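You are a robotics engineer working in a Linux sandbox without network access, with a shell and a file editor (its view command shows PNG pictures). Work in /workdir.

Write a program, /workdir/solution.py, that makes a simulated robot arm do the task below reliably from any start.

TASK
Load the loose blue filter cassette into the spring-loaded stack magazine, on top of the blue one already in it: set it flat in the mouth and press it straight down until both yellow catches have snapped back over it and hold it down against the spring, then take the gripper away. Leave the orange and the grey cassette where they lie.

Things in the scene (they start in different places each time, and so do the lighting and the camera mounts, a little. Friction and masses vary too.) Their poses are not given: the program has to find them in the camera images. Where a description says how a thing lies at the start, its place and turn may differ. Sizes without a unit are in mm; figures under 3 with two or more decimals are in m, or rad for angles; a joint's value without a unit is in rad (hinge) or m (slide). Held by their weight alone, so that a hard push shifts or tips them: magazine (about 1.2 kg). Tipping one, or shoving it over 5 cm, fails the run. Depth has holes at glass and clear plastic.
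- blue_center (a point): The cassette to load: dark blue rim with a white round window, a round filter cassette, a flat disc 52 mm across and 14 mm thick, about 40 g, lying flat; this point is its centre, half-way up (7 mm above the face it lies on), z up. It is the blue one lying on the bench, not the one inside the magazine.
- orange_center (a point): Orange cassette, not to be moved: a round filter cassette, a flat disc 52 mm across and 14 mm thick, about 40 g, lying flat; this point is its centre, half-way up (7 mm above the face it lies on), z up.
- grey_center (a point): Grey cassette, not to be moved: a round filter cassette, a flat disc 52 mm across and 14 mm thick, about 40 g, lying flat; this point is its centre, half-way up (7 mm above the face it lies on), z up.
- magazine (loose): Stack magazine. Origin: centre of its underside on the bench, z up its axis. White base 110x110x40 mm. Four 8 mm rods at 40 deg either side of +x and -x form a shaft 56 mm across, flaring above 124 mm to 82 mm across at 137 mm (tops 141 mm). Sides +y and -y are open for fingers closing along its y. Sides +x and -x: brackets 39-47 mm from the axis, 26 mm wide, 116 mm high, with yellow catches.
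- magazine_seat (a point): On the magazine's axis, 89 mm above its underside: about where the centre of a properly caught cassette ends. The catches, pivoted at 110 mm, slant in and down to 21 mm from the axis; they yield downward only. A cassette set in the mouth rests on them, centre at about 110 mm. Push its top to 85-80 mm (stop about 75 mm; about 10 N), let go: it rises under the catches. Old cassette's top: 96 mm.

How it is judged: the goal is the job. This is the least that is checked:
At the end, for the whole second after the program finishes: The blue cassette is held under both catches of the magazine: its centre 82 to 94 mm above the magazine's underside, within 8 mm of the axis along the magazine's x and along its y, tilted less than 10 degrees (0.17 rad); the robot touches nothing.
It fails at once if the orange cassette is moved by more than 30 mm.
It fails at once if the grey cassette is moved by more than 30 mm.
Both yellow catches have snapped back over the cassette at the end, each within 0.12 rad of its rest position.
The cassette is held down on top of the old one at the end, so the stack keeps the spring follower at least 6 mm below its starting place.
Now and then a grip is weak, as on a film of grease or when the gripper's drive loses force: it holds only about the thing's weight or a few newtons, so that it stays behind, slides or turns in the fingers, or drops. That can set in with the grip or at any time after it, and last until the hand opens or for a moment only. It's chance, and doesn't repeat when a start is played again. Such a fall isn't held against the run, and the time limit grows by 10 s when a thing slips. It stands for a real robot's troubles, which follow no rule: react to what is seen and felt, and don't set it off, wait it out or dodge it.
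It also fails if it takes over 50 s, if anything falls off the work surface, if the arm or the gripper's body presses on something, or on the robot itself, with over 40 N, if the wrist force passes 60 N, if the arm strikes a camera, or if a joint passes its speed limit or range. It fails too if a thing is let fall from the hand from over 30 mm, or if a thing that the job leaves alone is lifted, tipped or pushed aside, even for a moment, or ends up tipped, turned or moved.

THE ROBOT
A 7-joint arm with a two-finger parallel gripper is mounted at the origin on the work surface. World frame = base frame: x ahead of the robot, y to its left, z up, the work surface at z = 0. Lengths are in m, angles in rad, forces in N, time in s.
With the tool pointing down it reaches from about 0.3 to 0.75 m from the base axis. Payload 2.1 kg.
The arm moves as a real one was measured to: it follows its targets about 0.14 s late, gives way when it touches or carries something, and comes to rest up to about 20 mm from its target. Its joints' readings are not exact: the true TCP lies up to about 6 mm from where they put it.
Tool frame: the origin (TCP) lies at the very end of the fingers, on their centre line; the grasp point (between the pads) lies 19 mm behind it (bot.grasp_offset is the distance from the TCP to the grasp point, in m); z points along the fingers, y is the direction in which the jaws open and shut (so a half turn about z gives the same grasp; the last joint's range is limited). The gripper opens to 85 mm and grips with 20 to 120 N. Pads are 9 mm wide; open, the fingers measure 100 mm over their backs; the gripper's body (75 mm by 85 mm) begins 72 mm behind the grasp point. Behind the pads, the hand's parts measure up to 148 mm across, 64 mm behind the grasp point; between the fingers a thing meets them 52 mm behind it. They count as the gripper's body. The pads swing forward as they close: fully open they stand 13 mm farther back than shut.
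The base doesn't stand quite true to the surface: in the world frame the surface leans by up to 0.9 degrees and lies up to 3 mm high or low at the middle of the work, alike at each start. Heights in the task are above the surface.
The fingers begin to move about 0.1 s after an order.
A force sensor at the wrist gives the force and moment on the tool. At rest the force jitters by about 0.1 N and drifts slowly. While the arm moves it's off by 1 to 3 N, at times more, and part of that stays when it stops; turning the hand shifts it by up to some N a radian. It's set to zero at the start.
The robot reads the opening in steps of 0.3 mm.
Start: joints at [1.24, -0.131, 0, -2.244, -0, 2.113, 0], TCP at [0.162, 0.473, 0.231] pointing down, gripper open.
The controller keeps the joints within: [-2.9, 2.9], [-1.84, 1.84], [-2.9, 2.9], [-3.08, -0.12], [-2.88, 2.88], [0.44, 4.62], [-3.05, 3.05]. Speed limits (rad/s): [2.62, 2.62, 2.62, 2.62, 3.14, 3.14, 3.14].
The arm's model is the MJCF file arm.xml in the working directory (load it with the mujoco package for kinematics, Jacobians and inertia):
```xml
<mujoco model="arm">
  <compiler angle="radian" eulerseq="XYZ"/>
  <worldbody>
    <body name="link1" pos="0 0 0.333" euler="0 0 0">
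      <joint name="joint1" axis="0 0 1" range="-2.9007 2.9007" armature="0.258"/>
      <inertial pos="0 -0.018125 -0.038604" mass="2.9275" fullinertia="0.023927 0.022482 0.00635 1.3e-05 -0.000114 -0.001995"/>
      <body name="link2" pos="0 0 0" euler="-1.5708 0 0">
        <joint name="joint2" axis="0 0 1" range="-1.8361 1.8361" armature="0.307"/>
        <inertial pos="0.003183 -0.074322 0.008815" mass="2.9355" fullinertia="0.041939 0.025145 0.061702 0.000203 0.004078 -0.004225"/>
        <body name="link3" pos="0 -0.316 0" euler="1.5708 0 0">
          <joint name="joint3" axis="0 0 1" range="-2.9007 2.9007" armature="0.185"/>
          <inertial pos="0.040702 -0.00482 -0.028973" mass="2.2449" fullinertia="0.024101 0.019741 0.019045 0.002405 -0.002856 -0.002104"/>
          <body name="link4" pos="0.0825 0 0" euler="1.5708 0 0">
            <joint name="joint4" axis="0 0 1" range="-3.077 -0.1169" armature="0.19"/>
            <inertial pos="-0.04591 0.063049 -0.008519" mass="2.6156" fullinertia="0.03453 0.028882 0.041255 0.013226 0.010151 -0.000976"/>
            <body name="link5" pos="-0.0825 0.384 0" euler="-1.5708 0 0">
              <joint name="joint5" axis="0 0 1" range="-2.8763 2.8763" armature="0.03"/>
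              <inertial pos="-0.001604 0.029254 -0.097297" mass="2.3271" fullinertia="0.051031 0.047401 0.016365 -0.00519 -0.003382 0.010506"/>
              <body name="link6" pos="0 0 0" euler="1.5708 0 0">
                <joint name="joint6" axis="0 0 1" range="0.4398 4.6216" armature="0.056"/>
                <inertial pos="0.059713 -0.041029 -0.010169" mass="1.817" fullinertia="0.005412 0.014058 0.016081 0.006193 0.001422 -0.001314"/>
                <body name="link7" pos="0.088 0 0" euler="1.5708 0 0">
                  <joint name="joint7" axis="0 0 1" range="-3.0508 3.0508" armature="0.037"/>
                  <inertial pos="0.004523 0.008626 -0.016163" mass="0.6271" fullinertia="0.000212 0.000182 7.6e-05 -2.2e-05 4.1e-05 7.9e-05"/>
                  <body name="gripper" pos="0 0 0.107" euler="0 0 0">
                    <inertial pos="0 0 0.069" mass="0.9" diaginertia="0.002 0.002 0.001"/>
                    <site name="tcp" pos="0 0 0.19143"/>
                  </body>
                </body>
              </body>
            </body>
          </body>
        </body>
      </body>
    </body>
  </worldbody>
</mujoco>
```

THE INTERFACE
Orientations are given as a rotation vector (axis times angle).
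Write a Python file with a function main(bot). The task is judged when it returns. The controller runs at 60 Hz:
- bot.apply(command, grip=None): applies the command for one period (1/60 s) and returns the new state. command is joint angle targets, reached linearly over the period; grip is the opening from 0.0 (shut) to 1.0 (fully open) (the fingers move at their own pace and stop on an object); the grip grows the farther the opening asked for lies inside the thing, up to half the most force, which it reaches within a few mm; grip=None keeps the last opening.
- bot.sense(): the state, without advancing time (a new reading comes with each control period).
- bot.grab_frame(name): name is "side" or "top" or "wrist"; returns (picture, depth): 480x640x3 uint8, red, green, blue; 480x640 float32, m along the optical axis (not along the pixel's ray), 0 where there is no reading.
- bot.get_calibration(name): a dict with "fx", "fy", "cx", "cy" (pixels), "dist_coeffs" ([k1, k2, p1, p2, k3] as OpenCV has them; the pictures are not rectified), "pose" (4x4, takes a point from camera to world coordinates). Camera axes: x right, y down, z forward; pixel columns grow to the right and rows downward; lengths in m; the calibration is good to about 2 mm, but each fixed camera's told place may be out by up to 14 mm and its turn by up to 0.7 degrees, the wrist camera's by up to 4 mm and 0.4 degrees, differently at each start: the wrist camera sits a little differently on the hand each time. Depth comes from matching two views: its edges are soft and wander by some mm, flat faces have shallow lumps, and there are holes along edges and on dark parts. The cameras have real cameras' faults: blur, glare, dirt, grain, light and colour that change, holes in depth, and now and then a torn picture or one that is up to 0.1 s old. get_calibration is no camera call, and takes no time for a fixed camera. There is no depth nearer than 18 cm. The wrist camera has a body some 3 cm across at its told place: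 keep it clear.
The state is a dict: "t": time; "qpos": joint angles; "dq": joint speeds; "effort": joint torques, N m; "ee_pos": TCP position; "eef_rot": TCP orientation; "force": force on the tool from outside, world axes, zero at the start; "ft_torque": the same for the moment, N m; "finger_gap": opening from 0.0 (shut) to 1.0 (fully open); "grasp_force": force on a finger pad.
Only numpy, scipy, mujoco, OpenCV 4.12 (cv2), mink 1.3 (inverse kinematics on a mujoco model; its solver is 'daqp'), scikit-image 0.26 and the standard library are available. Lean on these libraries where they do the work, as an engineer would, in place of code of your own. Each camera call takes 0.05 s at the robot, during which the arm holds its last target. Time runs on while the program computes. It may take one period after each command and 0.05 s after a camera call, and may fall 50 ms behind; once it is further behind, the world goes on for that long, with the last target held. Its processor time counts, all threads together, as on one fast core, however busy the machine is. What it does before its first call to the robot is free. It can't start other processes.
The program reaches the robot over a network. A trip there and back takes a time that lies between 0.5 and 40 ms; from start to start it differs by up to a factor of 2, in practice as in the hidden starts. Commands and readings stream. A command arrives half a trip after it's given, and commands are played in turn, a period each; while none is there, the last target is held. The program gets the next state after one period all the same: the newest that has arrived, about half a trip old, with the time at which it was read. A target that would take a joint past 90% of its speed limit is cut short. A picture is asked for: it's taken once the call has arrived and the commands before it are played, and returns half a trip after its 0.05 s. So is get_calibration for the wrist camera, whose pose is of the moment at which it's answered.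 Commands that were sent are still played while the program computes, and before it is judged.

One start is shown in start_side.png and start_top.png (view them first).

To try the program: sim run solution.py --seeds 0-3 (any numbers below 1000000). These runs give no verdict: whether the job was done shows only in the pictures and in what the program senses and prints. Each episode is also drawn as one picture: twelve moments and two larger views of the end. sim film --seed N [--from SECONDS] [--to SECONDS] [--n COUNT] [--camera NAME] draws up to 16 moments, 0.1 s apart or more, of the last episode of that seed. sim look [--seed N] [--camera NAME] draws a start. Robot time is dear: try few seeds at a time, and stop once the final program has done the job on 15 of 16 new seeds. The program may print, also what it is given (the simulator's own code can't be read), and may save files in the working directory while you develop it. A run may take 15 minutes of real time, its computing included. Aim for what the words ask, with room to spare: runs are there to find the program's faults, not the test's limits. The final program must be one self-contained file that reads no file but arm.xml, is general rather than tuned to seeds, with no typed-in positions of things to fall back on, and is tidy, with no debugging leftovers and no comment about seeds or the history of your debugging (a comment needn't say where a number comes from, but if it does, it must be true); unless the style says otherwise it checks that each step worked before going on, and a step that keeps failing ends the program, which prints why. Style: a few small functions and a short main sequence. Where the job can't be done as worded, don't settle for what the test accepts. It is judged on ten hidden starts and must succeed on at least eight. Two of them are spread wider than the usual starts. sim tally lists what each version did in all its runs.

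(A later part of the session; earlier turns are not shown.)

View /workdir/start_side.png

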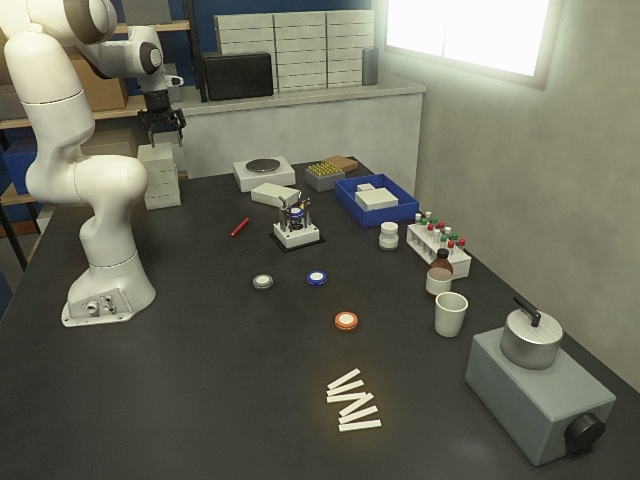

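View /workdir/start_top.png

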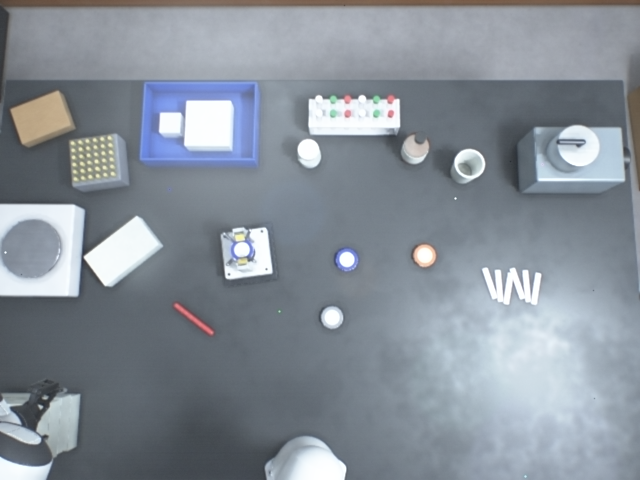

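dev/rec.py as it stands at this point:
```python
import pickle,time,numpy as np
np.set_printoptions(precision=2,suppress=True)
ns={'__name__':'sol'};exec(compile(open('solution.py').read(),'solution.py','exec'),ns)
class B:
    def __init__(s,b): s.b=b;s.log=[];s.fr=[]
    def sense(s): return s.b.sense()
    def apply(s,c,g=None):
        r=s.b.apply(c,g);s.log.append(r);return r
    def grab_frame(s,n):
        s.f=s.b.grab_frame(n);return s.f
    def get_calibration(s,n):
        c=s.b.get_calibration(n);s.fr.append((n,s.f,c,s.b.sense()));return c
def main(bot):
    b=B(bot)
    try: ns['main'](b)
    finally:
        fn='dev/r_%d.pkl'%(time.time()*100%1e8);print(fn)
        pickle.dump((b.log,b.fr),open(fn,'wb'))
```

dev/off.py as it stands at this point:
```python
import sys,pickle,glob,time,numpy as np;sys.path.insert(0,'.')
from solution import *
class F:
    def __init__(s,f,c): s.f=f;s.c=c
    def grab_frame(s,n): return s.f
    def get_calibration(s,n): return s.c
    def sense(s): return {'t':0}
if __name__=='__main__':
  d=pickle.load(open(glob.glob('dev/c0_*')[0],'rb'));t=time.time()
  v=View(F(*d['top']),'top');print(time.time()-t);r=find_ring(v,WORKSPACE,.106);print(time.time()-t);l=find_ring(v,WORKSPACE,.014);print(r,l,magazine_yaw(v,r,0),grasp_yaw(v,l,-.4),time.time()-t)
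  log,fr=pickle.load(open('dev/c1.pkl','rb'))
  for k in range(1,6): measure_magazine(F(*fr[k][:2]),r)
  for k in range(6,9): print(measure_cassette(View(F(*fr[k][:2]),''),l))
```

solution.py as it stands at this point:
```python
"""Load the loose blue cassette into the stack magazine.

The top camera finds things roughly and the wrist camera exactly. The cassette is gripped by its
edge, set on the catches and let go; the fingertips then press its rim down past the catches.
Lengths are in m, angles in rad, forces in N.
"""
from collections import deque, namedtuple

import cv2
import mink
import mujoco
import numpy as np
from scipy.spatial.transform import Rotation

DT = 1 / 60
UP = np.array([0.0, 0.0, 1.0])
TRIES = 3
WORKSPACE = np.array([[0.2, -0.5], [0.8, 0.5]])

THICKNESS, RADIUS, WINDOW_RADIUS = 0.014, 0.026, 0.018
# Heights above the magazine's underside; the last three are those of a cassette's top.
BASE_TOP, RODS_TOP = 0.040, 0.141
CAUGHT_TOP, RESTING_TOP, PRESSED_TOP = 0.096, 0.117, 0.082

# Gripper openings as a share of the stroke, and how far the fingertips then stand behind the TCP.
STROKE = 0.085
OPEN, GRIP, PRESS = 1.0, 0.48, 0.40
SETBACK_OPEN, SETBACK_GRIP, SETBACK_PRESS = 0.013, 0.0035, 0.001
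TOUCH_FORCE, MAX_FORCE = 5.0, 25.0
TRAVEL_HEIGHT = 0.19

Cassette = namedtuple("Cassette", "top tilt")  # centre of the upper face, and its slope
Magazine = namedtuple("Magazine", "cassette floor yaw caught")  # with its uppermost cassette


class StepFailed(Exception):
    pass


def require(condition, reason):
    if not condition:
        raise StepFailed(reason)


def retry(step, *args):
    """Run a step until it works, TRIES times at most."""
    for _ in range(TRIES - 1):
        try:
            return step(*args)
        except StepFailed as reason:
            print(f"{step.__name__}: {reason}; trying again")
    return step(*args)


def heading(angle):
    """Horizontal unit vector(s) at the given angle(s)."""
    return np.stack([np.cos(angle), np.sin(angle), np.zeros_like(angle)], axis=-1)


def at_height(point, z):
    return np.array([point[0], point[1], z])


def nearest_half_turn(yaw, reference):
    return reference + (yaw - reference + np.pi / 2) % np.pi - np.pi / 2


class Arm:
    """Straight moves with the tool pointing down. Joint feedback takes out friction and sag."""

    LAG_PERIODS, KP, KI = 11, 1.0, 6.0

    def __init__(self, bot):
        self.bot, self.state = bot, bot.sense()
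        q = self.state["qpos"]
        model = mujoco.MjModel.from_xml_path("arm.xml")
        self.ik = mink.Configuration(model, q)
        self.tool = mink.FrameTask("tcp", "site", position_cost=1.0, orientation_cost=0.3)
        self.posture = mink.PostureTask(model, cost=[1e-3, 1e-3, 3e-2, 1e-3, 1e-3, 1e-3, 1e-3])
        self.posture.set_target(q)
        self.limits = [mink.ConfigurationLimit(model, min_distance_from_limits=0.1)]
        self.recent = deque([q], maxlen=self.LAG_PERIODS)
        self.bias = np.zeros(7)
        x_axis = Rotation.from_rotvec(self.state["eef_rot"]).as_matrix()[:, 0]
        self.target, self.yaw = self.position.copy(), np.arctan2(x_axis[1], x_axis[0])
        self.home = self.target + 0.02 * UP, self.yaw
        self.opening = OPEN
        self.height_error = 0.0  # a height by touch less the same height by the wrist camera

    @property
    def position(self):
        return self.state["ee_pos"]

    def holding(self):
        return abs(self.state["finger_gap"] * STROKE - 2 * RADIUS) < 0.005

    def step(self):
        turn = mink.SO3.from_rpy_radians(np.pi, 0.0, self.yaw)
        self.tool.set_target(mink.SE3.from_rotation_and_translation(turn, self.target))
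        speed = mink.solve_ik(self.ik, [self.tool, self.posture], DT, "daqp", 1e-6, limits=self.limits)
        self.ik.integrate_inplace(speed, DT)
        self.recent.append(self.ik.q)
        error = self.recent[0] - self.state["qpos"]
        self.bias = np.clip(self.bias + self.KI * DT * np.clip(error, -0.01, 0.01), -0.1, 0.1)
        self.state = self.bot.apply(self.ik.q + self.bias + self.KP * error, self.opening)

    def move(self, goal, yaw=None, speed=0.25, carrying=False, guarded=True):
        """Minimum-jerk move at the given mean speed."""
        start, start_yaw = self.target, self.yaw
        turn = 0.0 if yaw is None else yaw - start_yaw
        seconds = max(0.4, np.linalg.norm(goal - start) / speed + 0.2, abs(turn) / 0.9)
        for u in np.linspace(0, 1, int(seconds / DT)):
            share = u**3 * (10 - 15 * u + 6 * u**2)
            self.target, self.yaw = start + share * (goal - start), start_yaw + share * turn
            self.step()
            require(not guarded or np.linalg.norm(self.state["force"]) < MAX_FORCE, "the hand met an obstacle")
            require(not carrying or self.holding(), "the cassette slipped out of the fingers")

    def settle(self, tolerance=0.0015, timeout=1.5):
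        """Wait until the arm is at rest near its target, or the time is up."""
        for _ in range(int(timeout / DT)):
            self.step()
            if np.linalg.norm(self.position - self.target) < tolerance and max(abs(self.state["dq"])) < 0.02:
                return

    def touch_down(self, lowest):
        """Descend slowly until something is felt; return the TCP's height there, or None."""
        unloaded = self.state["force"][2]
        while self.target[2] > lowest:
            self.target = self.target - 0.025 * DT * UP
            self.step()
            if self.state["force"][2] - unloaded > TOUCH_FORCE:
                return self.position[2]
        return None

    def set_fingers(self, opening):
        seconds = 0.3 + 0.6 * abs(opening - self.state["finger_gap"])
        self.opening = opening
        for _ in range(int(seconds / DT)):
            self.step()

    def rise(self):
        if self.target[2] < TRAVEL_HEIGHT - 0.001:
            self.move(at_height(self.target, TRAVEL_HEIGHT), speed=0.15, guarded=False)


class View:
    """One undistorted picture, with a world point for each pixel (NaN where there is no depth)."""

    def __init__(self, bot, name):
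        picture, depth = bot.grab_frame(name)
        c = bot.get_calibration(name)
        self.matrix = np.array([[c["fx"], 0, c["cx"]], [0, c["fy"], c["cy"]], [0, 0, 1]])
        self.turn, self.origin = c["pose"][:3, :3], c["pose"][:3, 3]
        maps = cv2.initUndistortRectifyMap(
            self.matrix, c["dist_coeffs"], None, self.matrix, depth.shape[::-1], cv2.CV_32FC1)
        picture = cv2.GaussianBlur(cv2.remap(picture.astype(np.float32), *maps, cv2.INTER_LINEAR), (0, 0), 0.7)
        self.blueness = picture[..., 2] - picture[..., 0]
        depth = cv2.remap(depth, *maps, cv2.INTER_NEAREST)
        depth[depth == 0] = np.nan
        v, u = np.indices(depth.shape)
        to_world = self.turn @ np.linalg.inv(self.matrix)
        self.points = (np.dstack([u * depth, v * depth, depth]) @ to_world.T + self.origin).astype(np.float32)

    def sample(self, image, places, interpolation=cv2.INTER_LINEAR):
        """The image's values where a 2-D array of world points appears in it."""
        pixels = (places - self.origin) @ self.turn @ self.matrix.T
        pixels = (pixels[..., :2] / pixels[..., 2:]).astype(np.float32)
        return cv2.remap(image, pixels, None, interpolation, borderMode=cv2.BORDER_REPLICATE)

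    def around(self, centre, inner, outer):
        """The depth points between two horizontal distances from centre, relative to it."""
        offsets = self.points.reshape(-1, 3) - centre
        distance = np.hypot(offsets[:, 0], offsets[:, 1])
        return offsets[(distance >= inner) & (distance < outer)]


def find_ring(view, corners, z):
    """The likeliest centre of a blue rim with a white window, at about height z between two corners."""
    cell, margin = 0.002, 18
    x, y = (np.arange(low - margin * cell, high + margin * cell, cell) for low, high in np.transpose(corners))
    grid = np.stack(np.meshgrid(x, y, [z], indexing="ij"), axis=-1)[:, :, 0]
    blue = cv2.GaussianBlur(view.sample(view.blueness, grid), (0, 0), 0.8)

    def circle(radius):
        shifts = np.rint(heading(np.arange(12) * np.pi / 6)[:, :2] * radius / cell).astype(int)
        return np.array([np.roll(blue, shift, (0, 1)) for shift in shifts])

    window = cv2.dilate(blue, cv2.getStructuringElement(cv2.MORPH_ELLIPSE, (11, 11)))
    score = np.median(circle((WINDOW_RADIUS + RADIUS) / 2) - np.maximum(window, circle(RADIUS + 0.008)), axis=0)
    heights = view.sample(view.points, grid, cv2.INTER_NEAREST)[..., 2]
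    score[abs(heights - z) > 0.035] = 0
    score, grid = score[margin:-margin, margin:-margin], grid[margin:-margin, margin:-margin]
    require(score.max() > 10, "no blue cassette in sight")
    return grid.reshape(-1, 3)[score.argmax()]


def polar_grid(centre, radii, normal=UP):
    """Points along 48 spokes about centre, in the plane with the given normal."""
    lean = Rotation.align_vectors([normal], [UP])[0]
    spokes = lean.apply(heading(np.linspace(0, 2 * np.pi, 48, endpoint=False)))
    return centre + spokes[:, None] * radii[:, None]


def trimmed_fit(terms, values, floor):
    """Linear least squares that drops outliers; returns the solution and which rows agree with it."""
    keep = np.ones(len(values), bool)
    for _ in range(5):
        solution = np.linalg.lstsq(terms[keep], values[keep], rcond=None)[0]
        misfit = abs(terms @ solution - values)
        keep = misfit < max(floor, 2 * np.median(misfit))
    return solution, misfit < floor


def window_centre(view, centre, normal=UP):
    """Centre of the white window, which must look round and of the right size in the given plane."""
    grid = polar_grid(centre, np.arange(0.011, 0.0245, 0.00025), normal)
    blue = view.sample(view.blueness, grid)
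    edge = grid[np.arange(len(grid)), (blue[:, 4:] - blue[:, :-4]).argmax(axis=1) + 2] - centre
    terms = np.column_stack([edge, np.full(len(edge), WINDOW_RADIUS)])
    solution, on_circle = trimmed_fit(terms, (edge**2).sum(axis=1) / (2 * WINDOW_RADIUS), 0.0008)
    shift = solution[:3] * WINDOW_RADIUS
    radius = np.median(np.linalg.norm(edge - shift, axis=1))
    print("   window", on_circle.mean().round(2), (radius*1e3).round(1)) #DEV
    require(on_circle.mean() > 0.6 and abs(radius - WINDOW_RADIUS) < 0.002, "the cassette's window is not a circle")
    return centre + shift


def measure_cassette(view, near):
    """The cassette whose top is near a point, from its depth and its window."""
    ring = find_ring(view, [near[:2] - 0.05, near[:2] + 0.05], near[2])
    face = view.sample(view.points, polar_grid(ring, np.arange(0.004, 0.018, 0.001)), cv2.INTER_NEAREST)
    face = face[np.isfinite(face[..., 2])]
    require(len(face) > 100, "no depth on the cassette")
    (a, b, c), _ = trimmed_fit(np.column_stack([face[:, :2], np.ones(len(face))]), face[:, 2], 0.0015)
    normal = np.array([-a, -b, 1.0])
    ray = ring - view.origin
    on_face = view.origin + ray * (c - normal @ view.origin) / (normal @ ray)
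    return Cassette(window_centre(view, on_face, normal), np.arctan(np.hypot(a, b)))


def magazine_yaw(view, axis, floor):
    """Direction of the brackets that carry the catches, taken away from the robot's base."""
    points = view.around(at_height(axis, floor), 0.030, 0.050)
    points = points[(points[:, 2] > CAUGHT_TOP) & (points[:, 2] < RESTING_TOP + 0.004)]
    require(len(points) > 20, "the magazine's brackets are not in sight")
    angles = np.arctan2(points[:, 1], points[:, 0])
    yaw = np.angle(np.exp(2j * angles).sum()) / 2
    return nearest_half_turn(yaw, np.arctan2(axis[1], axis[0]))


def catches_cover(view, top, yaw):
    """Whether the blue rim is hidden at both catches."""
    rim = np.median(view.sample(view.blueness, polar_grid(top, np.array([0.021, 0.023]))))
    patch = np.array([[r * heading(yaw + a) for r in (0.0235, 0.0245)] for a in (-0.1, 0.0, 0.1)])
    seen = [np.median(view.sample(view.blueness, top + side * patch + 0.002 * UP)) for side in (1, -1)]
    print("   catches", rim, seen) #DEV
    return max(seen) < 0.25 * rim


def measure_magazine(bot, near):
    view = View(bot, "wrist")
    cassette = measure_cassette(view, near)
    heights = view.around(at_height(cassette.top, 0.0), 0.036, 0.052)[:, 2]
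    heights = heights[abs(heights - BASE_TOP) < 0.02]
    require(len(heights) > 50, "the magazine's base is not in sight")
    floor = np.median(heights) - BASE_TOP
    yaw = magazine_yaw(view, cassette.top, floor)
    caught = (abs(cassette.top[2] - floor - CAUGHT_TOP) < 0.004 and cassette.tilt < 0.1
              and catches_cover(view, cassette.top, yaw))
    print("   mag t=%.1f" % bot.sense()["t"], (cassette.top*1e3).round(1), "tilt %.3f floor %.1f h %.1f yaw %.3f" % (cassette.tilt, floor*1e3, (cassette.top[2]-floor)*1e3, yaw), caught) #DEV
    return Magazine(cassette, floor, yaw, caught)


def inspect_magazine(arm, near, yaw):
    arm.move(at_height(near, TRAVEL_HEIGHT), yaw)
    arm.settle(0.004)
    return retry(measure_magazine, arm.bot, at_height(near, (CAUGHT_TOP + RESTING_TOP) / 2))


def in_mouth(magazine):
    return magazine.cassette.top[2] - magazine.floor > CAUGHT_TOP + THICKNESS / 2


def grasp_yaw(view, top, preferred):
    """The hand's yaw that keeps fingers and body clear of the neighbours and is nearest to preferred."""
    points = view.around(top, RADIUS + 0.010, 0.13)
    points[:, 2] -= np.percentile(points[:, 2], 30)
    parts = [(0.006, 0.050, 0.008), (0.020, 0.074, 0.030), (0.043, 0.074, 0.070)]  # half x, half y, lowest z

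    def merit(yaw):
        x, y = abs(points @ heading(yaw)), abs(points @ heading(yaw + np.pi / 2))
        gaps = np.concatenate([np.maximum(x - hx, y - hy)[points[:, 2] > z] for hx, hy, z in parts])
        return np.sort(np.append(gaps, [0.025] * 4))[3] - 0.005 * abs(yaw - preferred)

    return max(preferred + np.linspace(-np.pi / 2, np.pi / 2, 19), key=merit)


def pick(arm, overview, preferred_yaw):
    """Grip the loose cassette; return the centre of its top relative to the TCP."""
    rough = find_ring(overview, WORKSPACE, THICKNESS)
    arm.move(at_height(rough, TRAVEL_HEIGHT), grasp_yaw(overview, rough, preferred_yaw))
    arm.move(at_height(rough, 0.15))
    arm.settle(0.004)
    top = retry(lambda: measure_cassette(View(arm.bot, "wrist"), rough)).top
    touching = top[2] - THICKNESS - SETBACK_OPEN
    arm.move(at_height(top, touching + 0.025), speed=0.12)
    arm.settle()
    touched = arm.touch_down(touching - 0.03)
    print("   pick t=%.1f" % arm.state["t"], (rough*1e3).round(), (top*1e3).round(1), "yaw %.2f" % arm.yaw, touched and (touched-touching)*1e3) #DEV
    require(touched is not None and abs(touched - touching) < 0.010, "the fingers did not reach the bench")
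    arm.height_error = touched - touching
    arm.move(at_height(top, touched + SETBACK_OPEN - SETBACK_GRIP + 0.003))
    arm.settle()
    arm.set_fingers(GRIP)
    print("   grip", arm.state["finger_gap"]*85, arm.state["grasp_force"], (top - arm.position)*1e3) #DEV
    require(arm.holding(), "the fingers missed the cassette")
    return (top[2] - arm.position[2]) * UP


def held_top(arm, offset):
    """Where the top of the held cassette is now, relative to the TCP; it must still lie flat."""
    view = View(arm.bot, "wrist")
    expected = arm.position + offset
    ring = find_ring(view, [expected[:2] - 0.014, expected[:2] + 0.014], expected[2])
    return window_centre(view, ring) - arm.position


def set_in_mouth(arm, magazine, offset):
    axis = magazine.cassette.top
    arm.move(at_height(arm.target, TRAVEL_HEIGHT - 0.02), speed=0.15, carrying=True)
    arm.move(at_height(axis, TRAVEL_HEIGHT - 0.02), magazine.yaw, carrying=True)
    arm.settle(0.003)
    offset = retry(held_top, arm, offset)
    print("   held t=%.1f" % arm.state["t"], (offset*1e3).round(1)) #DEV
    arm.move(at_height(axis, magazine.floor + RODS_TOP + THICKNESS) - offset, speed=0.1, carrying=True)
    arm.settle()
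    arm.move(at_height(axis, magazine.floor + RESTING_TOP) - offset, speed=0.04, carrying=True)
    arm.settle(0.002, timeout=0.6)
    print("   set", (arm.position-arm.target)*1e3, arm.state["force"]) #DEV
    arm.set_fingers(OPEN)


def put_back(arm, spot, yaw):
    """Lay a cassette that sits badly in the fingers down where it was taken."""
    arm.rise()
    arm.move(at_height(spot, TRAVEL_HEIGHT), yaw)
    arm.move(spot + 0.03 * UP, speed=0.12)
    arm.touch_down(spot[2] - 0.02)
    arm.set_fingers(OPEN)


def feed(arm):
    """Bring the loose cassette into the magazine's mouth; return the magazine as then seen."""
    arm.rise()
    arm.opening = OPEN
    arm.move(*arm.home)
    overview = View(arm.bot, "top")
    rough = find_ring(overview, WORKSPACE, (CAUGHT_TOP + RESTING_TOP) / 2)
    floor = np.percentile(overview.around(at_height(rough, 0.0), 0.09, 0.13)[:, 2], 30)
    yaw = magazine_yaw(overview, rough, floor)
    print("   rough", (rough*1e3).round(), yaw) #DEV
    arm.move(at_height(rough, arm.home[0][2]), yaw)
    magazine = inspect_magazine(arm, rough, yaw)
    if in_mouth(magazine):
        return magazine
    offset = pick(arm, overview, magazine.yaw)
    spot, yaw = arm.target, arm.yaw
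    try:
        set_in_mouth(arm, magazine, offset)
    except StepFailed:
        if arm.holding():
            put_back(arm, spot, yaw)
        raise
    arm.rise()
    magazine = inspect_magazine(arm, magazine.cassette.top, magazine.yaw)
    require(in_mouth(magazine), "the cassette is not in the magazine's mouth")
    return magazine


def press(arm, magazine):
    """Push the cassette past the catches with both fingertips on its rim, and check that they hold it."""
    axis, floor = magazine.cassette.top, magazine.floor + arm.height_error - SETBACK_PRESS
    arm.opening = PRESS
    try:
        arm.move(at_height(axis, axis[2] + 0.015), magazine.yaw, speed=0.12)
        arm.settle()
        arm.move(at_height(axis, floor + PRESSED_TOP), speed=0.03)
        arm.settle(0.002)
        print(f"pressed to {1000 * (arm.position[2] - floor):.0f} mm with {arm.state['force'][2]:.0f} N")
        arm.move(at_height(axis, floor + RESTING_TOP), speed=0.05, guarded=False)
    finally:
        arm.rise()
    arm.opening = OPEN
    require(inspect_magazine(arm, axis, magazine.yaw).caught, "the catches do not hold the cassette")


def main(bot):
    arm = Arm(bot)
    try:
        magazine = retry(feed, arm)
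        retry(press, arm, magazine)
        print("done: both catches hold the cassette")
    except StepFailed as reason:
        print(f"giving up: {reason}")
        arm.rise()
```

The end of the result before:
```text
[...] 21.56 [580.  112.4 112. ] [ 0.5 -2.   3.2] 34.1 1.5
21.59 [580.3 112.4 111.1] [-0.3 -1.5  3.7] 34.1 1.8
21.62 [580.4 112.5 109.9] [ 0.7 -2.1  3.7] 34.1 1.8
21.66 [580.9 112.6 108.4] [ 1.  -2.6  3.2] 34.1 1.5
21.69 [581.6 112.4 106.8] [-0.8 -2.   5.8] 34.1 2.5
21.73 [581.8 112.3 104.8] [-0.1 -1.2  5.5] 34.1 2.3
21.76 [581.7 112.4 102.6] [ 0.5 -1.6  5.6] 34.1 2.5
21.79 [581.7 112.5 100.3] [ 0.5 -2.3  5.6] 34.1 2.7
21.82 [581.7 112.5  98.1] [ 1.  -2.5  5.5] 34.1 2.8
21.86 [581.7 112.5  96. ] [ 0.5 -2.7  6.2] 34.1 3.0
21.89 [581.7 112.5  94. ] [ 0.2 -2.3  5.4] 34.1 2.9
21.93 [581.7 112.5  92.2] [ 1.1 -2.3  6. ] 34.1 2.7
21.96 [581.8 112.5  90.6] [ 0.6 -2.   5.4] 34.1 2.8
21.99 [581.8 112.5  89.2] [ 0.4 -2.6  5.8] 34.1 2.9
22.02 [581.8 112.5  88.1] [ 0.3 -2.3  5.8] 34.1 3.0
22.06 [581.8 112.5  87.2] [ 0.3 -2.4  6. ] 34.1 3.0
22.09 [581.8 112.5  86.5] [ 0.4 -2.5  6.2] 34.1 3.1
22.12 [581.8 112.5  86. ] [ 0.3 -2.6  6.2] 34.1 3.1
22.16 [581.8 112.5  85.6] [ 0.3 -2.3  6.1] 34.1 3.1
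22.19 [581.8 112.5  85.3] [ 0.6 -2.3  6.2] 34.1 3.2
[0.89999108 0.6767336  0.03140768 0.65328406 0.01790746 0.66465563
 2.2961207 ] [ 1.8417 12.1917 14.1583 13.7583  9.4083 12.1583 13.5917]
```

```bash
cd /workdir; python - <<'E'
s=open('solution.py').read()
def rep(a,b):
    global s
    assert s.count(a)==1,a
    s=s.replace(a,b)
rep('''return abs(self.state["finger_gap"] * STROKE - 2 * RADIUS) < 0.005''','''return 0.003 < (self.state["finger_gap"] - GRIP) * STROKE < 0.015''')
rep('''        """Minimum-jerk move at the given mean speed."""
        start, start_yaw = self.target, self.yaw
        turn = 0.0 if yaw is None else yaw - start_yaw
        seconds = max(0.4, np.linalg.norm(goal - start) / speed + 0.2, abs(turn) / 0.9)
        for u in np.linspace(0, 1, int(seconds / DT)):
            share = u**3 * (10 - 15 * u + 6 * u**2)
            self.target, self.yaw = start + share * (goal - start), start_yaw + share * turn
''','''        """Minimum-jerk move at about the given speed, on an arc about the robot's base."""
        start, end = (np.array([np.hypot(p[0], p[1]), bearing(p), p[2], turn])
                      for p, turn in ((self.target, self.yaw), (goal, self.yaw if yaw is None else yaw)))
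        seconds = 0.45 + max(np.linalg.norm(goal - self.target) / speed, abs(end[3] - start[3]) / 1.0)
        for u in np.linspace(0, 1, int(seconds / DT)):
            reach, angle, z, self.yaw = start + (end - start) * u**3 * (10 - 15 * u + 6 * u**2)
            self.target = reach * heading(angle) + z * UP
''')
rep("speed=0.25, carrying","speed=0.3, carrying")
rep('''def at_height(''','''def bearing(vector):
    return np.arctan2(vector[..., 1], vector[..., 0])


def at_height(''')
rep("np.arctan2(x_axis[1], x_axis[0])","bearing(x_axis)")
rep('''    angles = np.arctan2(points[:, 1], points[:, 0])
    yaw = np.angle(np.exp(2j * angles).sum()) / 2
    return nearest_half_turn(yaw, np.arctan2(axis[1], axis[0]))''','''    yaw = np.angle(np.exp(2j * bearing(points)).sum()) / 2
    return bearing(axis) + (yaw - bearing(axis) + np.pi / 2) % np.pi - np.pi / 2''')
rep('''def nearest_half_turn(yaw, reference):
    return reference + (yaw - reference + np.pi / 2) % np.pi - np.pi / 2


''','')
rep("Straight moves with","Moves with")
rep('''    def set_fingers(self, opening):
        seconds = 0.3 + 0.6 * abs(opening - self.state["finger_gap"])
        self.opening = opening
        for _ in range(int(seconds / DT)):
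            self.step()
''','''    def set_fingers(self, opening, seconds=0.3):
        ramp = np.linspace(self.opening, opening, int(seconds / DT))
        for self.opening in np.append(ramp, np.full(15, opening)):
            self.step()
''')
rep("arm.set_fingers(GRIP)","arm.set_fingers(GRIP, seconds=0.8)")
rep("0.025 * DT","0.02 * DT")
rep("touching + 0.025), speed=0.12","touching + 0.022), speed=0.15")
rep("    arm.move(at_height(rough, 0.15))\n","")
rep("    arm.move(at_height(rough, arm.home[0][2]), yaw)\n","")
open('solution.py','w').write(s)
E
sim run dev/rec.py --seeds 1-4
```

```text
seed 1: ran (26.52 s, 0.17 s of it while the program computed)
  peaks (forces smoothed over 0.04 s; joint_speed as a share of its limit): {'wrist_N': 7.32, 'joint_speed': 0.29}
  printed:
       rough [616. 286. 107.] 0.037171711327363965
       window 0.83 16.8
       catches 94.543655 [np.float32(-89.374695), np.float32(-92.58134)]
       mag t=2.9 [632.5 263.2  99.3] tilt 0.017 floor 3.1 h 96.2 yaw 0.136 True
       window 1.0 17.3
       pick t=8.0 [ 678. -118.   14.] [ 689.  -145.    14.6] yaw 0.31 -1.5182120477124534
       grip 47.72540983606557 61.60741478204727 [ 0.13  0.04 15.03]
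       window 1.0 17.2
       held t=14.0 [-0.8 -1.5 15. ]
       set [-0.34  0.27  1.95] [-1.52 -0.17  1.  ]
       window 1.0 17.1
       mag t=19.1 [631.9 263.4 121.4] tilt 0.035 floor 2.6 h 118.8 yaw 0.139 False
    pressed to 82 mm with 7 N
       window 0.88 17.0
       catches 105.513016 [np.float32(-110.03672), np.float32(-55.51107)]
       mag t=25.2 [634.3 264.4 100.3] tilt 0.014 floor 2.8 h 97.5 yaw 0.131 True
    done: both catches hold the cassette
    dev/r_21767191.pkl
seed 2: ran (27.29 s, 0.17 s of it while the program computed)
  peaks (forces smoothed over 0.04 s; joint_speed as a share of its limit): {'wrist_N': 9.77, 'joint_speed': 0.3}
  printed:
       rough [560. 254. 107.] -0.4226510868061808
       window 0.92 17.0
       catches 77.16452 [np.float32(-98.87508), np.float32(-106.423996)]
       mag t=2.9 [551.6 248.   96.8] tilt 0.010 floor 1.0 h 95.8 yaw -0.340 True
       window 1.0 17.3
       pick t=8.2 [ 544. -278.   14.] [ 530.2 -285.9   10.6] yaw -1.56 -0.04194552040787461
       grip 47.72540983606557 61.68618142604828 [ 0.24 -0.18 13.45]
       window 1.0 17.1
       held t=14.6 [ 0.1  2.7 13.5]
       set [ 0.29 -0.01  1.95] [-0.79 -0.09  0.31]
       window 1.0 17.0
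       mag t=19.9 [551.6 248.2 119.2] tilt 0.030 floor 0.9 h 118.3 yaw -0.344 False
    pressed to 83 mm with 8 N
       window 0.9 17.0
       catches 79.59966 [np.float32(-109.75099), np.float32(-73.69336)]
       mag t=25.9 [553.3 248.8  97.9] tilt 0.011 floor 0.9 h 97.0 yaw -0.359 True
    done: both catches hold the cassette
    dev/r_21767775.pkl
seed 3: ran (25.66 s, 0.17 s of it while the program computed)
  peaks (forces smoothed over 0.04 s; joint_speed as a share of its limit): {'wrist_N': 7.37, 'joint_speed': 0.41}
  printed:
       rough [596. 276. 107.] -0.010870245352815111
       window 0.88 16.9
       catches 84.42172 [np.float32(-86.02481), np.float32(-137.87265)]
       mag t=2.8 [595.6 284.7  99.6] tilt 0.006 floor 3.3 h 96.3 yaw 0.168 True
       window 1.0 17.5
       pick t=7.5 [540.   6.  14.] [535.4  13.   14.7] yaw 0.52 -2.0247534897093553
       grip 47.72540983606557 61.74136519432068 [ 0.14 -0.03 15.55]
       window 1.0 17.3
       held t=13.0 [-0.4  1.2 15.5]
       set [ 0.31 -0.12  1.48] [-0.16 -0.34  0.96]
       window 1.0 17.3
       mag t=17.7 [595.6 285.1 122.1] tilt 0.011 floor 3.1 h 119.0 yaw 0.160 False
    pressed to 82 mm with 7 N
       window 0.85 17.1
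       catches 90.43431 [np.float32(-99.06606), np.float32(-81.71317)]
       mag t=24.3 [598.4 285.7 101. ] tilt 0.012 floor 3.5 h 97.6 yaw 0.163 True
    done: both catches hold the cassette
    dev/r_21766770.pkl
seed 4: ran (26.63 s, 0.23 s of it while the program computed)
  peaks (forces smoothed over 0.04 s; joint_speed as a share of its limit): {'wrist_N': 9.33, 'joint_speed': 0.55}
  printed:
       rough [576. 126. 107.] -0.43387123528021254
       window 0.9 16.9
       catches 87.097046 [np.float32(-98.6329), np.float32(-120.94413)]
       mag t=3.1 [587.2 125.3  93.2] tilt 0.010 floor -3.0 h 96.2 yaw -0.354 True
       window 1.0 17.6
       pick t=8.0 [ 572. -254.   14.] [ 582.1 -261.6    8.1] yaw 0.52 2.94110928649758
       grip 47.72540983606557 61.72588884830475 [ 0.15 -0.01 10.59]
       window 1.0 17.3
       held t=14.0 [-0.2  1.1 10.6]
       set [-0.07  0.09  1.29] [0.08 0.7  0.99]
       window 1.0 17.2
       mag t=19.3 [587.2 126.6 115.4] tilt 0.006 floor -3.4 h 118.7 yaw -0.347 False
    pressed to 82 mm with 7 N
       window 0.92 17.0
       catches 96.303085 [np.float32(-113.29291), np.float32(-91.16753)]
       mag t=25.3 [589.  125.8  94.3] tilt 0.015 floor -3.1 h 97.4 yaw -0.349 True
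    done: both catches hold the cassette
    dev/r_21767031.pkl
seed 1 drawn, picture: /workdir/pics/film_7_1.png
seed 2 drawn, picture: /workdir/pics/film_7_2.png
seed 3 drawn, picture: /workdir/pics/film_7_3.png
seed 4 drawn, picture: /workdir/pics/film_7_4.png
4 run
```

```bash
cd /workdir; cat > dev/catch.py <<'E'
import sys;sys.path.insert(0,'dev')
from off import *
np.set_printoptions(precision=1,suppress=True,linewidth=200)
rows=[]
for fn in sys.argv[1:]:
    log,fr=pickle.load(open(fn,'rb'));o=[]
    for k in (1,-2,-1):
        n,f,c,s=fr[k];near=at_height(s['ee_pos'],.106)
        m=measure_magazine(F(f,c),near);v=View(F(f,c),'')
        if k==1: m0=m
        p=v.around(at_height(m0.cassette.top,m.floor),0,.06);x=p@heading(m0.yaw);y=p@heading(m0.yaw+np.pi/2)
        print(np.array([np.median(p[(abs(y)<.007)&(abs(x-r/1e3)<.001),2])*1e3 for r in (-38,-34,-31,-28,-25,-15,0,15,25,28,31,34,38)]))
        o.append(cv2.resize(f[0][170:330,210:370,::-1],None,fx=3,fy=3,interpolation=cv2.INTER_CUBIC))
    rows.append(np.hstack(o))
cv2.imwrite('dev/m.png',np.vstack(rows))
E
python dev/catch.py dev/r_21767191.pkl dev/r_21766770.pkl 2>/dev/null| grep '^\['
```

View /workdir/dev/m.png

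```text
[112.3 111.6 109.1 107.  104.3  96.   96.   96.3 104.1 106.8 109.1 112.4 112.1]
[111.4 111.1 108.3 106.1 113.6 118.4 118.7 119.2 116.2 110.7 110.2 112.3 112.3]
[111.7 111.  108.7 106.7 104.4  96.9  97.5  97.7 104.5 107.3 110.2 112.  112.3]
[111.7 111.2 108.9 106.5 104.2  96.   96.4  96.2 104.6 106.8 109.8 112.5 111.5]
[111.6 111.2 108.6 105.9 113.5 118.8 119.  119.4 115.6 110.8 109.9 112.6 111.4]
[112.4 111.3 108.9 106.3 104.   97.1  97.6  97.6 104.  106.9 109.8 112.4 110.7]
```

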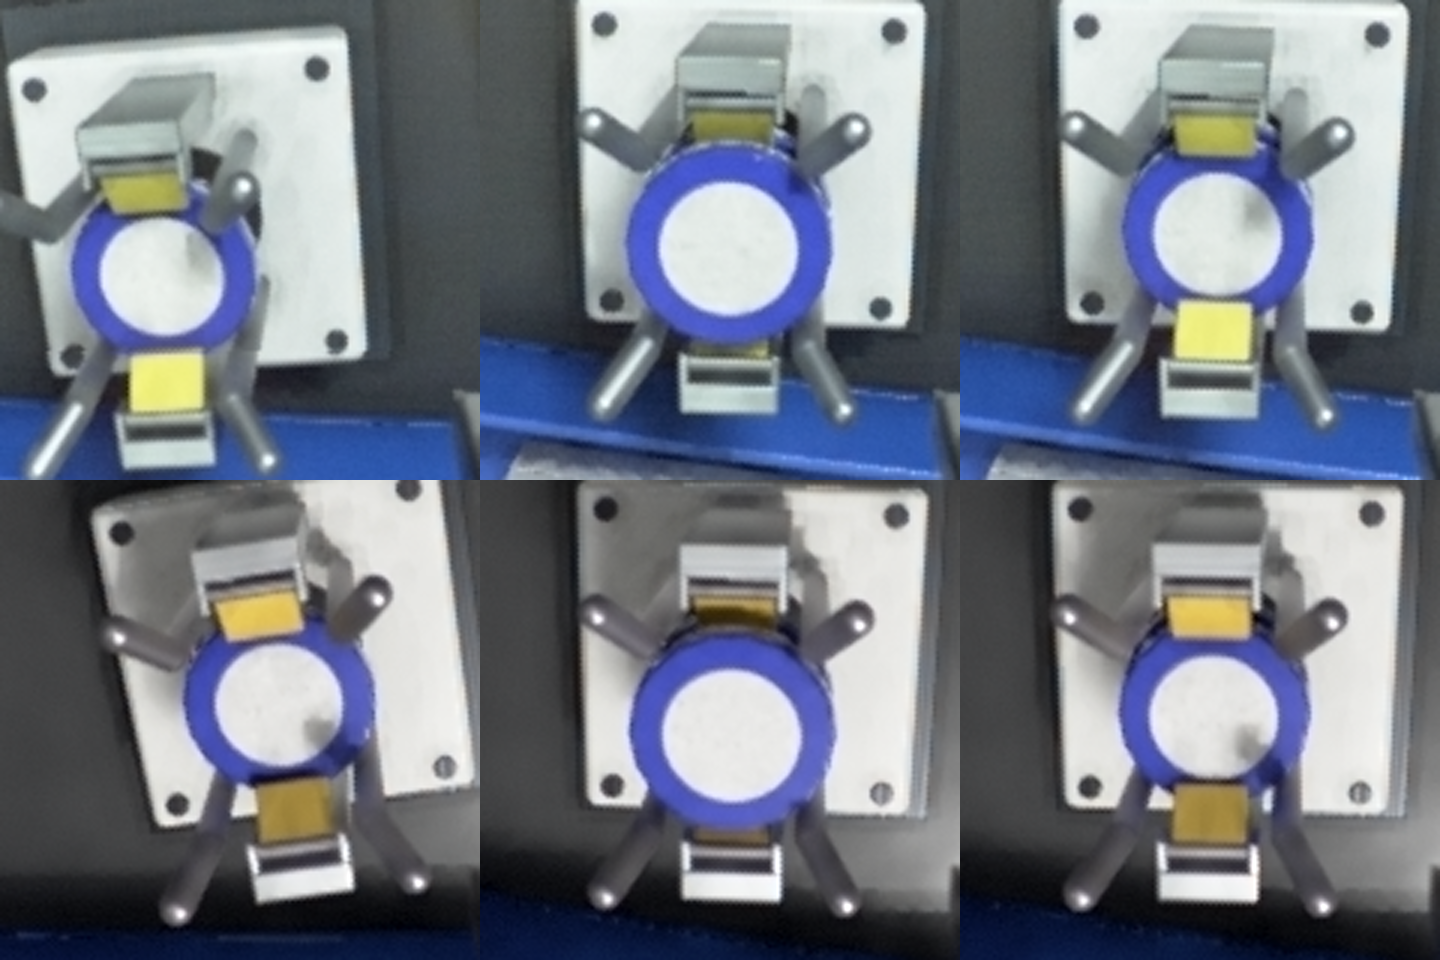

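```bash
cd /workdir; python - <<'E'
s=open('solution.py').read()
def rep(a,b):
    global s
    assert s.count(a)==1,a
    s=s.replace(a,b)
rep("0.014, 0.026, 0.018","0.014, 0.026, 0.0175")
rep("TRIES = 3","TRIES = 4")
rep("return 0.003 <","return 0.0015 <")
rep("(0.0235, 0.0245)","(0.0245, 0.025)")
rep("        self.height_error = 0.0  # a height by touch less the same height by the wrist camera\n",
    "        self.height_error = 0.0  # a height by touch less the same height by the wrist camera\n        self.bench_felt = False\n")
rep("max(preferred + np.linspace","max(bearing(top) + np.linspace")
a=s.index("def pick(");b=s.index("def held_top")
s=s[:a]+'''def feel_bench(arm, top):
    """Touch the bench with the open fingers astride the cassette, to correct the camera's heights."""
    expected = top[2] - THICKNESS - SETBACK_OPEN
    touched = arm.touch_down(expected - 0.03)
    require(touched is not None and abs(touched - expected) < 0.010, "the fingers did not reach the bench")
    arm.height_error, arm.bench_felt = touched - expected, True


def pick(arm, overview, rough, preferred_yaw):
    """Grip the loose cassette; return the centre of its top relative to the TCP."""
    arm.move(at_height(rough, TRAVEL_HEIGHT), grasp_yaw(overview, rough, preferred_yaw))
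    arm.settle(0.004)
    top = retry(measure_loose, arm.bot, rough).top
    arm.move(top - 0.005 * UP, speed=0.15)
    arm.settle()
    if not arm.bench_felt:
        feel_bench(arm, top)
    print("   pick t=%.1f" % arm.state["t"], (rough*1e3).round(), (top*1e3).round(1), "yaw %.2f" % arm.yaw, arm.height_error*1e3) #DEV
    arm.move(top + (arm.height_error - GRIP_DEPTH - SETBACK_GRIP) * UP)
    arm.settle()
    arm.set_fingers(GRIP, seconds=0.8)
    print("   grip", arm.state["finger_gap"]*85, arm.state["grasp_force"], (top - arm.position)*1e3) #DEV
    require(arm.holding(), "the fingers missed the cassette")
    return (top[2] - arm.position[2]) * UP


'''+s[b:]
rep("TOUCH_FORCE, MAX","GRIP_DEPTH = 0.011  # how far the fingertips reach below the gripped cassette's top\nTOUCH_FORCE, MAX")
rep("def magazine_yaw(",'''def measure_loose(bot, near):
    return measure_cassette(View(bot, "wrist"), near)


def locate(views, z):
    """The first of the views that shows a blue cassette at about height z, and where it shows it."""
    for view in views[:-1]:
        with suppress(StepFailed):
            return view, find_ring(view, WORKSPACE, z)
    return views[-1], find_ring(views[-1], WORKSPACE, z)


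def magazine_yaw(''')
rep("import deque, namedtuple\n","import deque, namedtuple\nfrom contextlib import suppress\n")
rep('''    overview = View(arm.bot, "top")
    rough = find_ring(overview, WORKSPACE, (CAUGHT_TOP + RESTING_TOP) / 2)
''','''    views = [View(arm.bot, name) for name in ("top", "side")]
    overview, rough = locate(views, STACK_TOP)
''')
rep("at_height(near, (CAUGHT_TOP + RESTING_TOP) / 2)","at_height(near, STACK_TOP)")
rep("0.096, 0.117, 0.082\n","0.097, 0.118, 0.082\nSTACK_TOP = (CAUGHT_TOP + RESTING_TOP) / 2  # where to look for the uppermost cassette\n")
rep("pick(arm, overview, magazine.yaw)","pick(arm, *locate(views, THICKNESS), magazine.yaw)")
rep("        if arm.holding():\n            put_back","        arm.settle(timeout=0.3)\n        if arm.holding():\n            put_back")
rep('''    require(score.max() > 10''','''    s2=score.copy(); s2[np.linalg.norm(grid-grid.reshape(-1,3)[score.argmax()],axis=2)<.02]=0; print("   score %.0f next %.0f"%(score.max(),s2.max())) #DEV
    require(score.max() > 10''')
rep("The top camera finds","The fixed cameras find")
open('solution.py','w').write(s)
E
cat > dev/sc.py <<'E'
import sys;sys.path.insert(0,'dev')
from off import *
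d=pickle.load(open(glob.glob('dev/c0_*')[0],'rb'))
fs=[d['side']]+[pickle.load(open(f,'rb'))[1][0][1:3] for f in sorted(glob.glob('dev/r_*'))]
for f in fs:
    v=View(F(*f),'')
    for z in (STACK_TOP,.014):
        try: r=find_ring(v,WORKSPACE,z);print(r, magazine_yaw(v,r,0) if z>.05 else '')
        except StepFailed as e: print(e)
E
python dev/sc.py
```

```text
   score 7 next 1
no blue cassette in sight
   score 50 next 2
[ 0.462 -0.138  0.014] 
   score 45 next 2
[0.588  0.116  0.1075] -0.5034130884265733
   score 65 next 4
[ 0.478 -0.124  0.014] 
   score 29 next 4
[0.596  0.276  0.1075] -0.010336062930544676
   score 60 next 3
[0.538 0.006 0.014] 
   score 46 next 2
[0.576  0.126  0.1075] -0.45937746668005586
   score 56 next 4
[ 0.574 -0.256  0.014] 
   score 29 next 3
[0.616  0.286  0.1075] 0.01961042839633209
   score 41 next 4
[ 0.678 -0.118  0.014] 
   score 37 next 4
[0.56   0.254  0.1075] -0.3659749112224653
   score 56 next 5
[ 0.544 -0.278  0.014]
```

```bash
cd /workdir; cat > dev/inj.tpl <<'E'
exec(open('dev/rec.py').read())
DIST=%s
st={'axis':None,'n':0}
orig=ns['set_in_mouth']
def hook(arm,m,o):
    st['axis']=m.cassette.top; return orig(arm,m,o)
ns['set_in_mouth']=hook
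ap=B.apply
def apply(s,c,g=None):
    if st['axis'] is not None and st['n']<12 and (st['n'] or np.linalg.norm((s.log[-1]['ee_pos']-st['axis'])[:2])<DIST):
        if not st['n']: print('INJECT',s.log[-1]['t'])
        st['n']+=1; g=.65
    return ap(s,c,g)
B.apply=apply
E
for p in "0.3 5" "0.13 6" "0.04 7"; do set -- $p; python -c "print(open('dev/inj.tpl').read()%'$1')" > dev/inj.py; sim run dev/inj.py --seeds $2 | grep -v -e window -e catches\ [0-9]; done
```

```text
seed 5: ran (39.77 s, 0.23 s of it while the program computed)
  peaks (forces smoothed over 0.04 s; joint_speed as a share of its limit): {'wrist_N': 12.33, 'joint_speed': 0.63}
  printed:
       score 29 next 0
       rough [494. 284. 108.] -0.29033478525989853
       score 101 next 5
       mag t=2.9 [494.  287.4  94.6] tilt 0.018 floor -1.4 h 95.9 yaw -0.180 True
       score 54 next 8
       score 109 next 0
       pick t=8.1 [ 464. -210.   14.] [ 458.1 -216.     8.6] yaw 0.97 1.4478224540978337
       grip 47.72540983606557 61.69019937515259 [ 0.08  0.15 12.  ]
    INJECT 13.325
    feed: the cassette slipped out of the fingers; trying again
       score 29 next 0
       rough [494. 284. 108.] -0.3239810170786108
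       score 100 next 2
       mag t=18.8 [493.8 287.4  94.8] tilt 0.014 floor -1.2 h 96.1 yaw -0.167 True
       score 42 next 8
       score 110 next 0
       pick t=21.9 [538. 126.  14.] [530.9 125.2  11.7] yaw -0.12 1.4478224540978337
       grip 47.45269320843091 61.46238952875137 [-0.23  0.03 12.21]
       score 82 next 0
       held t=27.4 [ 0.7  2.2 12.2]
       set [-0.11  0.18  0.88] [ 0.65 -0.03 -0.22]
       score 113 next 1
       mag t=32.4 [493.2 288.2 117.4] tilt 0.013 floor -1.2 h 118.6 yaw -0.178 False
    pressed to 83 mm with 8 N
       score 99 next 2
       mag t=38.4 [495.1 288.5  96. ] tilt 0.017 floor -1.4 h 97.3 yaw -0.175 True
    done: both catches hold the cassette
    dev/r_21790061.pkl
seed 5 drawn, picture: /workdir/pics/film_8_5.png
1 run
seed 6: ran (42.83 s, 0.17 s of it while the program computed)
  peaks (forces smoothed over 0.04 s; joint_speed as a share of its limit): {'wrist_N': 7.65, 'joint_speed': 0.33}
  printed:
       score 35 next 4
       rough [492. 258. 108.] -0.14242330337844877
       score 70 next 3
       mag t=2.7 [499.9 264.6  98.4] tilt 0.014 floor 2.1 h 96.3 yaw -0.087 True
       score 54 next 4
       score 75 next 0
       pick t=8.5 [ 490. -298.   14.] [ 491.3 -294.8   11.6] yaw -0.72 -1.4423552020707622
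       grip 47.72540983606557 61.745557487010956 [ 0.16 -0.01 15.09]
    INJECT 14.2583
    feed: the cassette slipped out of the fingers; trying again
       score 44 next 4
       rough [490. 260. 108.] -0.20828224420559738
       score 71 next 8
       mag t=19.5 [499.4 265.4  98.5] tilt 0.018 floor 2.1 h 96.4 yaw -0.090 True
       score 59 next 41
       score 77 next 0
       pick t=23.1 [512. 134.  14.] [518.4 134.7  15.6] yaw -1.14 -1.4423552020707622
       grip 47.72540983606557 61.748194098472595 [ 0.1   0.19 14.91]
       score 90 next 0
       held t=29.4 [ 1.1  2.5 14.9]
       set [0.25 0.05 1.42] [ 0.41 -1.    0.01]
       score 98 next 1
       mag t=34.7 [499.7 265.6 121.1] tilt 0.023 floor 2.2 h 118.9 yaw -0.103 False
    pressed to 82 mm with 7 N
       score 68 next 6
       mag t=41.5 [501.2 266.1  99.6] tilt 0.013 floor 1.9 h 97.7 yaw -0.102 True
    done: both catches hold the cassette
    dev/r_21802111.pkl
seed 6 drawn, picture: /workdir/pics/film_9_6.png
1 run
seed 7: ran (26.75 s, 0.05 s of it while the program computed)
  peaks (forces smoothed over 0.04 s; joint_speed as a share of its limit): {'wrist_N': 8.74, 'joint_speed': 0.52}
  printed:
       score 39 next 24
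       rough [438. 326. 108.] -0.19748714640765241
       score 61 next 5
       mag t=2.7 [443.9 329.8  97.6] tilt 0.016 floor 1.4 h 96.2 yaw -0.232 True
       score 62 next 5
       score 94 next 0
       pick t=7.9 [ 512. -142.   14.] [ 510.7 -143.3   12.6] yaw 0.60 -1.3335742356299345
       grip 47.72540983606557 61.73532485961914 [ 0.21  0.21 14.83]
    INJECT 13.725
       score 0 next 0
    held_top: no blue cassette in sight; trying again
       score 0 next 0
    held_top: no blue cassette in sight; trying again
       score 0 next 0
    held_top: no blue cassette in sight; trying again
       score 0 next 0
    feed: no blue cassette in sight; trying again
       score 57 next 1
       rough [442. 334. 108.] -0.17460737570139484
       score 100 next 0
       mag t=19.4 [444.8 329.4 120. ] tilt 0.126 floor 1.6 h 118.3 yaw -0.221 False
    pressed to 82 mm with 8 N
       score 67 next 5
       mag t=25.4 [446.4 330.7  98.3] tilt 0.015 floor 1.0 h 97.3 yaw -0.230 True
    done: both catches hold the cassette
    dev/r_21812823.pkl
seed 7 drawn, picture: /workdir/pics/film_10_7.png
1 run
```

```bash
cd /workdir; python - <<'E'
s=open('solution.py').read()
def rep(a,b):
    global s
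    assert s.count(a)==1,a
    s=s.replace(a,b)
rep('''def find_ring(view, corners, z):
    """The likeliest centre of a blue rim with a white window, at about height z between two corners."""''',
'''def find_ring(view, corners, z, z_tolerance=np.inf):
    """The likeliest centre of a blue rim with a white window, at about height z between two corners."""''')
rep('''    score[abs(heights - z) > 0.035] = 0
''','''    total, weight = (cv2.GaussianBlur(np.float32(a), (0, 0), 4) for a in (np.nan_to_num(heights), np.isfinite(heights)))
    score[abs(total - z * weight) / (weight + 1e-9) > z_tolerance] = 0  # holes take the height around them
''')
rep("return view, find_ring(view, WORKSPACE, z)","return view, find_ring(view, WORKSPACE, z, 0.035)")
rep("find_ring(views[-1], WORKSPACE, z)","find_ring(views[-1], WORKSPACE, z, 0.035)")
open('solution.py','w').write(s)
E
sed -i 's/^fs=.*/fs=[d["side"]]+[x[1:3] for f in sorted(glob.glob("dev\/r_*")) for x in pickle.load(open(f,"rb"))[1] if x[0]=="top"]/; s/WORKSPACE,z)/WORKSPACE,z,.035)/' dev/sc.py; python dev/sc.py | paste - - - -
for p in "0.085 8" "0.06 9"; do set -- $p; python -c "print(open('dev/inj.tpl').read()%'$1')" > dev/inj.py; sim run dev/inj.py --seeds $2 | grep -v -e catches\ [0-9]; done
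```

```text
   score 7 next 0	no blue cassette in sight	   score 50 next 2	[ 0.462 -0.138  0.014] 
   score 45 next 2	[0.588  0.116  0.1075] -0.5034130884265733	   score 65 next 4	[ 0.478 -0.124  0.014] 
   score 29 next 4	[0.596  0.276  0.1075] -0.010336062930544676	   score 60 next 3	[0.538 0.006 0.014] 
   score 46 next 2	[0.576  0.126  0.1075] -0.45937746668005586	   score 56 next 4	[ 0.574 -0.256  0.014] 
   score 29 next 3	[0.616  0.286  0.1075] 0.01961042839633209	   score 41 next 4	[ 0.678 -0.118  0.014] 
   score 37 next 4	[0.56   0.254  0.1075] -0.3659749112224653	   score 56 next 5	[ 0.544 -0.278  0.014] 
   score 29 next 0	[0.494  0.284  0.1075] -0.2778012792951401	   score 54 next 8	[ 0.464 -0.21   0.014] 
   score 29 next 0	[0.494  0.284  0.1075] -0.3360934280242336	   score 42 next 8	[0.538 0.126 0.014] 
   score 35 next 4	[0.492  0.258  0.1075] -0.14408045485352283	   score 54 next 4	[ 0.49  -0.298  0.014] 
   score 44 next 4	[0.49   0.26   0.1075] -0.20828224420559738	   score 59 next 3	[0.512 0.134 0.014] 
   score 39 next 4	[0.438  0.326  0.1075] -0.19854475265718818	   score 62 next 5	[ 0.512 -0.142  0.014] 
   score 57 next 1	[0.442  0.334  0.1075] -0.18163181263913541	   score 5 next 3	no blue cassette in sight
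seed 8: ran (18.32 s, 0.25 s of it while the program computed)
  peaks (forces smoothed over 0.04 s; joint_speed as a share of its limit): {'wrist_N': 14.3, 'joint_speed': 0.33}
  printed:
       score 19 next 3
       rough [428. 368. 108.] 0.21618147661441234
       score 95 next 5
       window 0.9 17.0
       mag t=2.3 [426.5 373.8  96.9] tilt 0.014 floor 0.6 h 96.3 yaw 0.281 True
       score 28 next 1
       score 105 next 0
       window 1.0 17.6
       pick t=7.3 [438. -56.  14.] [436.  -49.1  11.1] yaw -0.13 0.29009331809177336
       grip 50.452576112412174 14.283560877665877 [ 0.53  0.03 13.32]
    INJECT 12.8833
    feed: the cassette slipped out of the fingers; trying again
       score 4 next 1
       score 0 next 0
    feed: no blue cassette in sight; trying again
       score 4 next 1
       score 0 next 0
    feed: no blue cassette in sight; trying again
       score 4 next 1
       score 0 next 0
    giving up: no blue cassette in sight
    dev/r_21823488.pkl
seed 8 drawn, picture: /workdir/pics/film_11_8.png
1 run
seed 9: ran (3.95 s, 0.28 s of it while the program computed)
  peaks (forces smoothed over 0.04 s; joint_speed as a share of its limit): {'wrist_N': 1.31, 'joint_speed': 0.07}
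  printed:
       score 9 next 4
       score 0 next 0
    feed: no blue cassette in sight; trying again
       score 9 next 2
       score 0 next 0
    feed: no blue cassette in sight; trying again
       score 10 next 3
       score 0 next 0
    feed: no blue cassette in sight; trying again
       score 9 next 2
       score 0 next 0
    giving up: no blue cassette in sight
    dev/r_21826488.pkl
seed 9 drawn, picture: /workdir/pics/film_12_9.png
1 run
```

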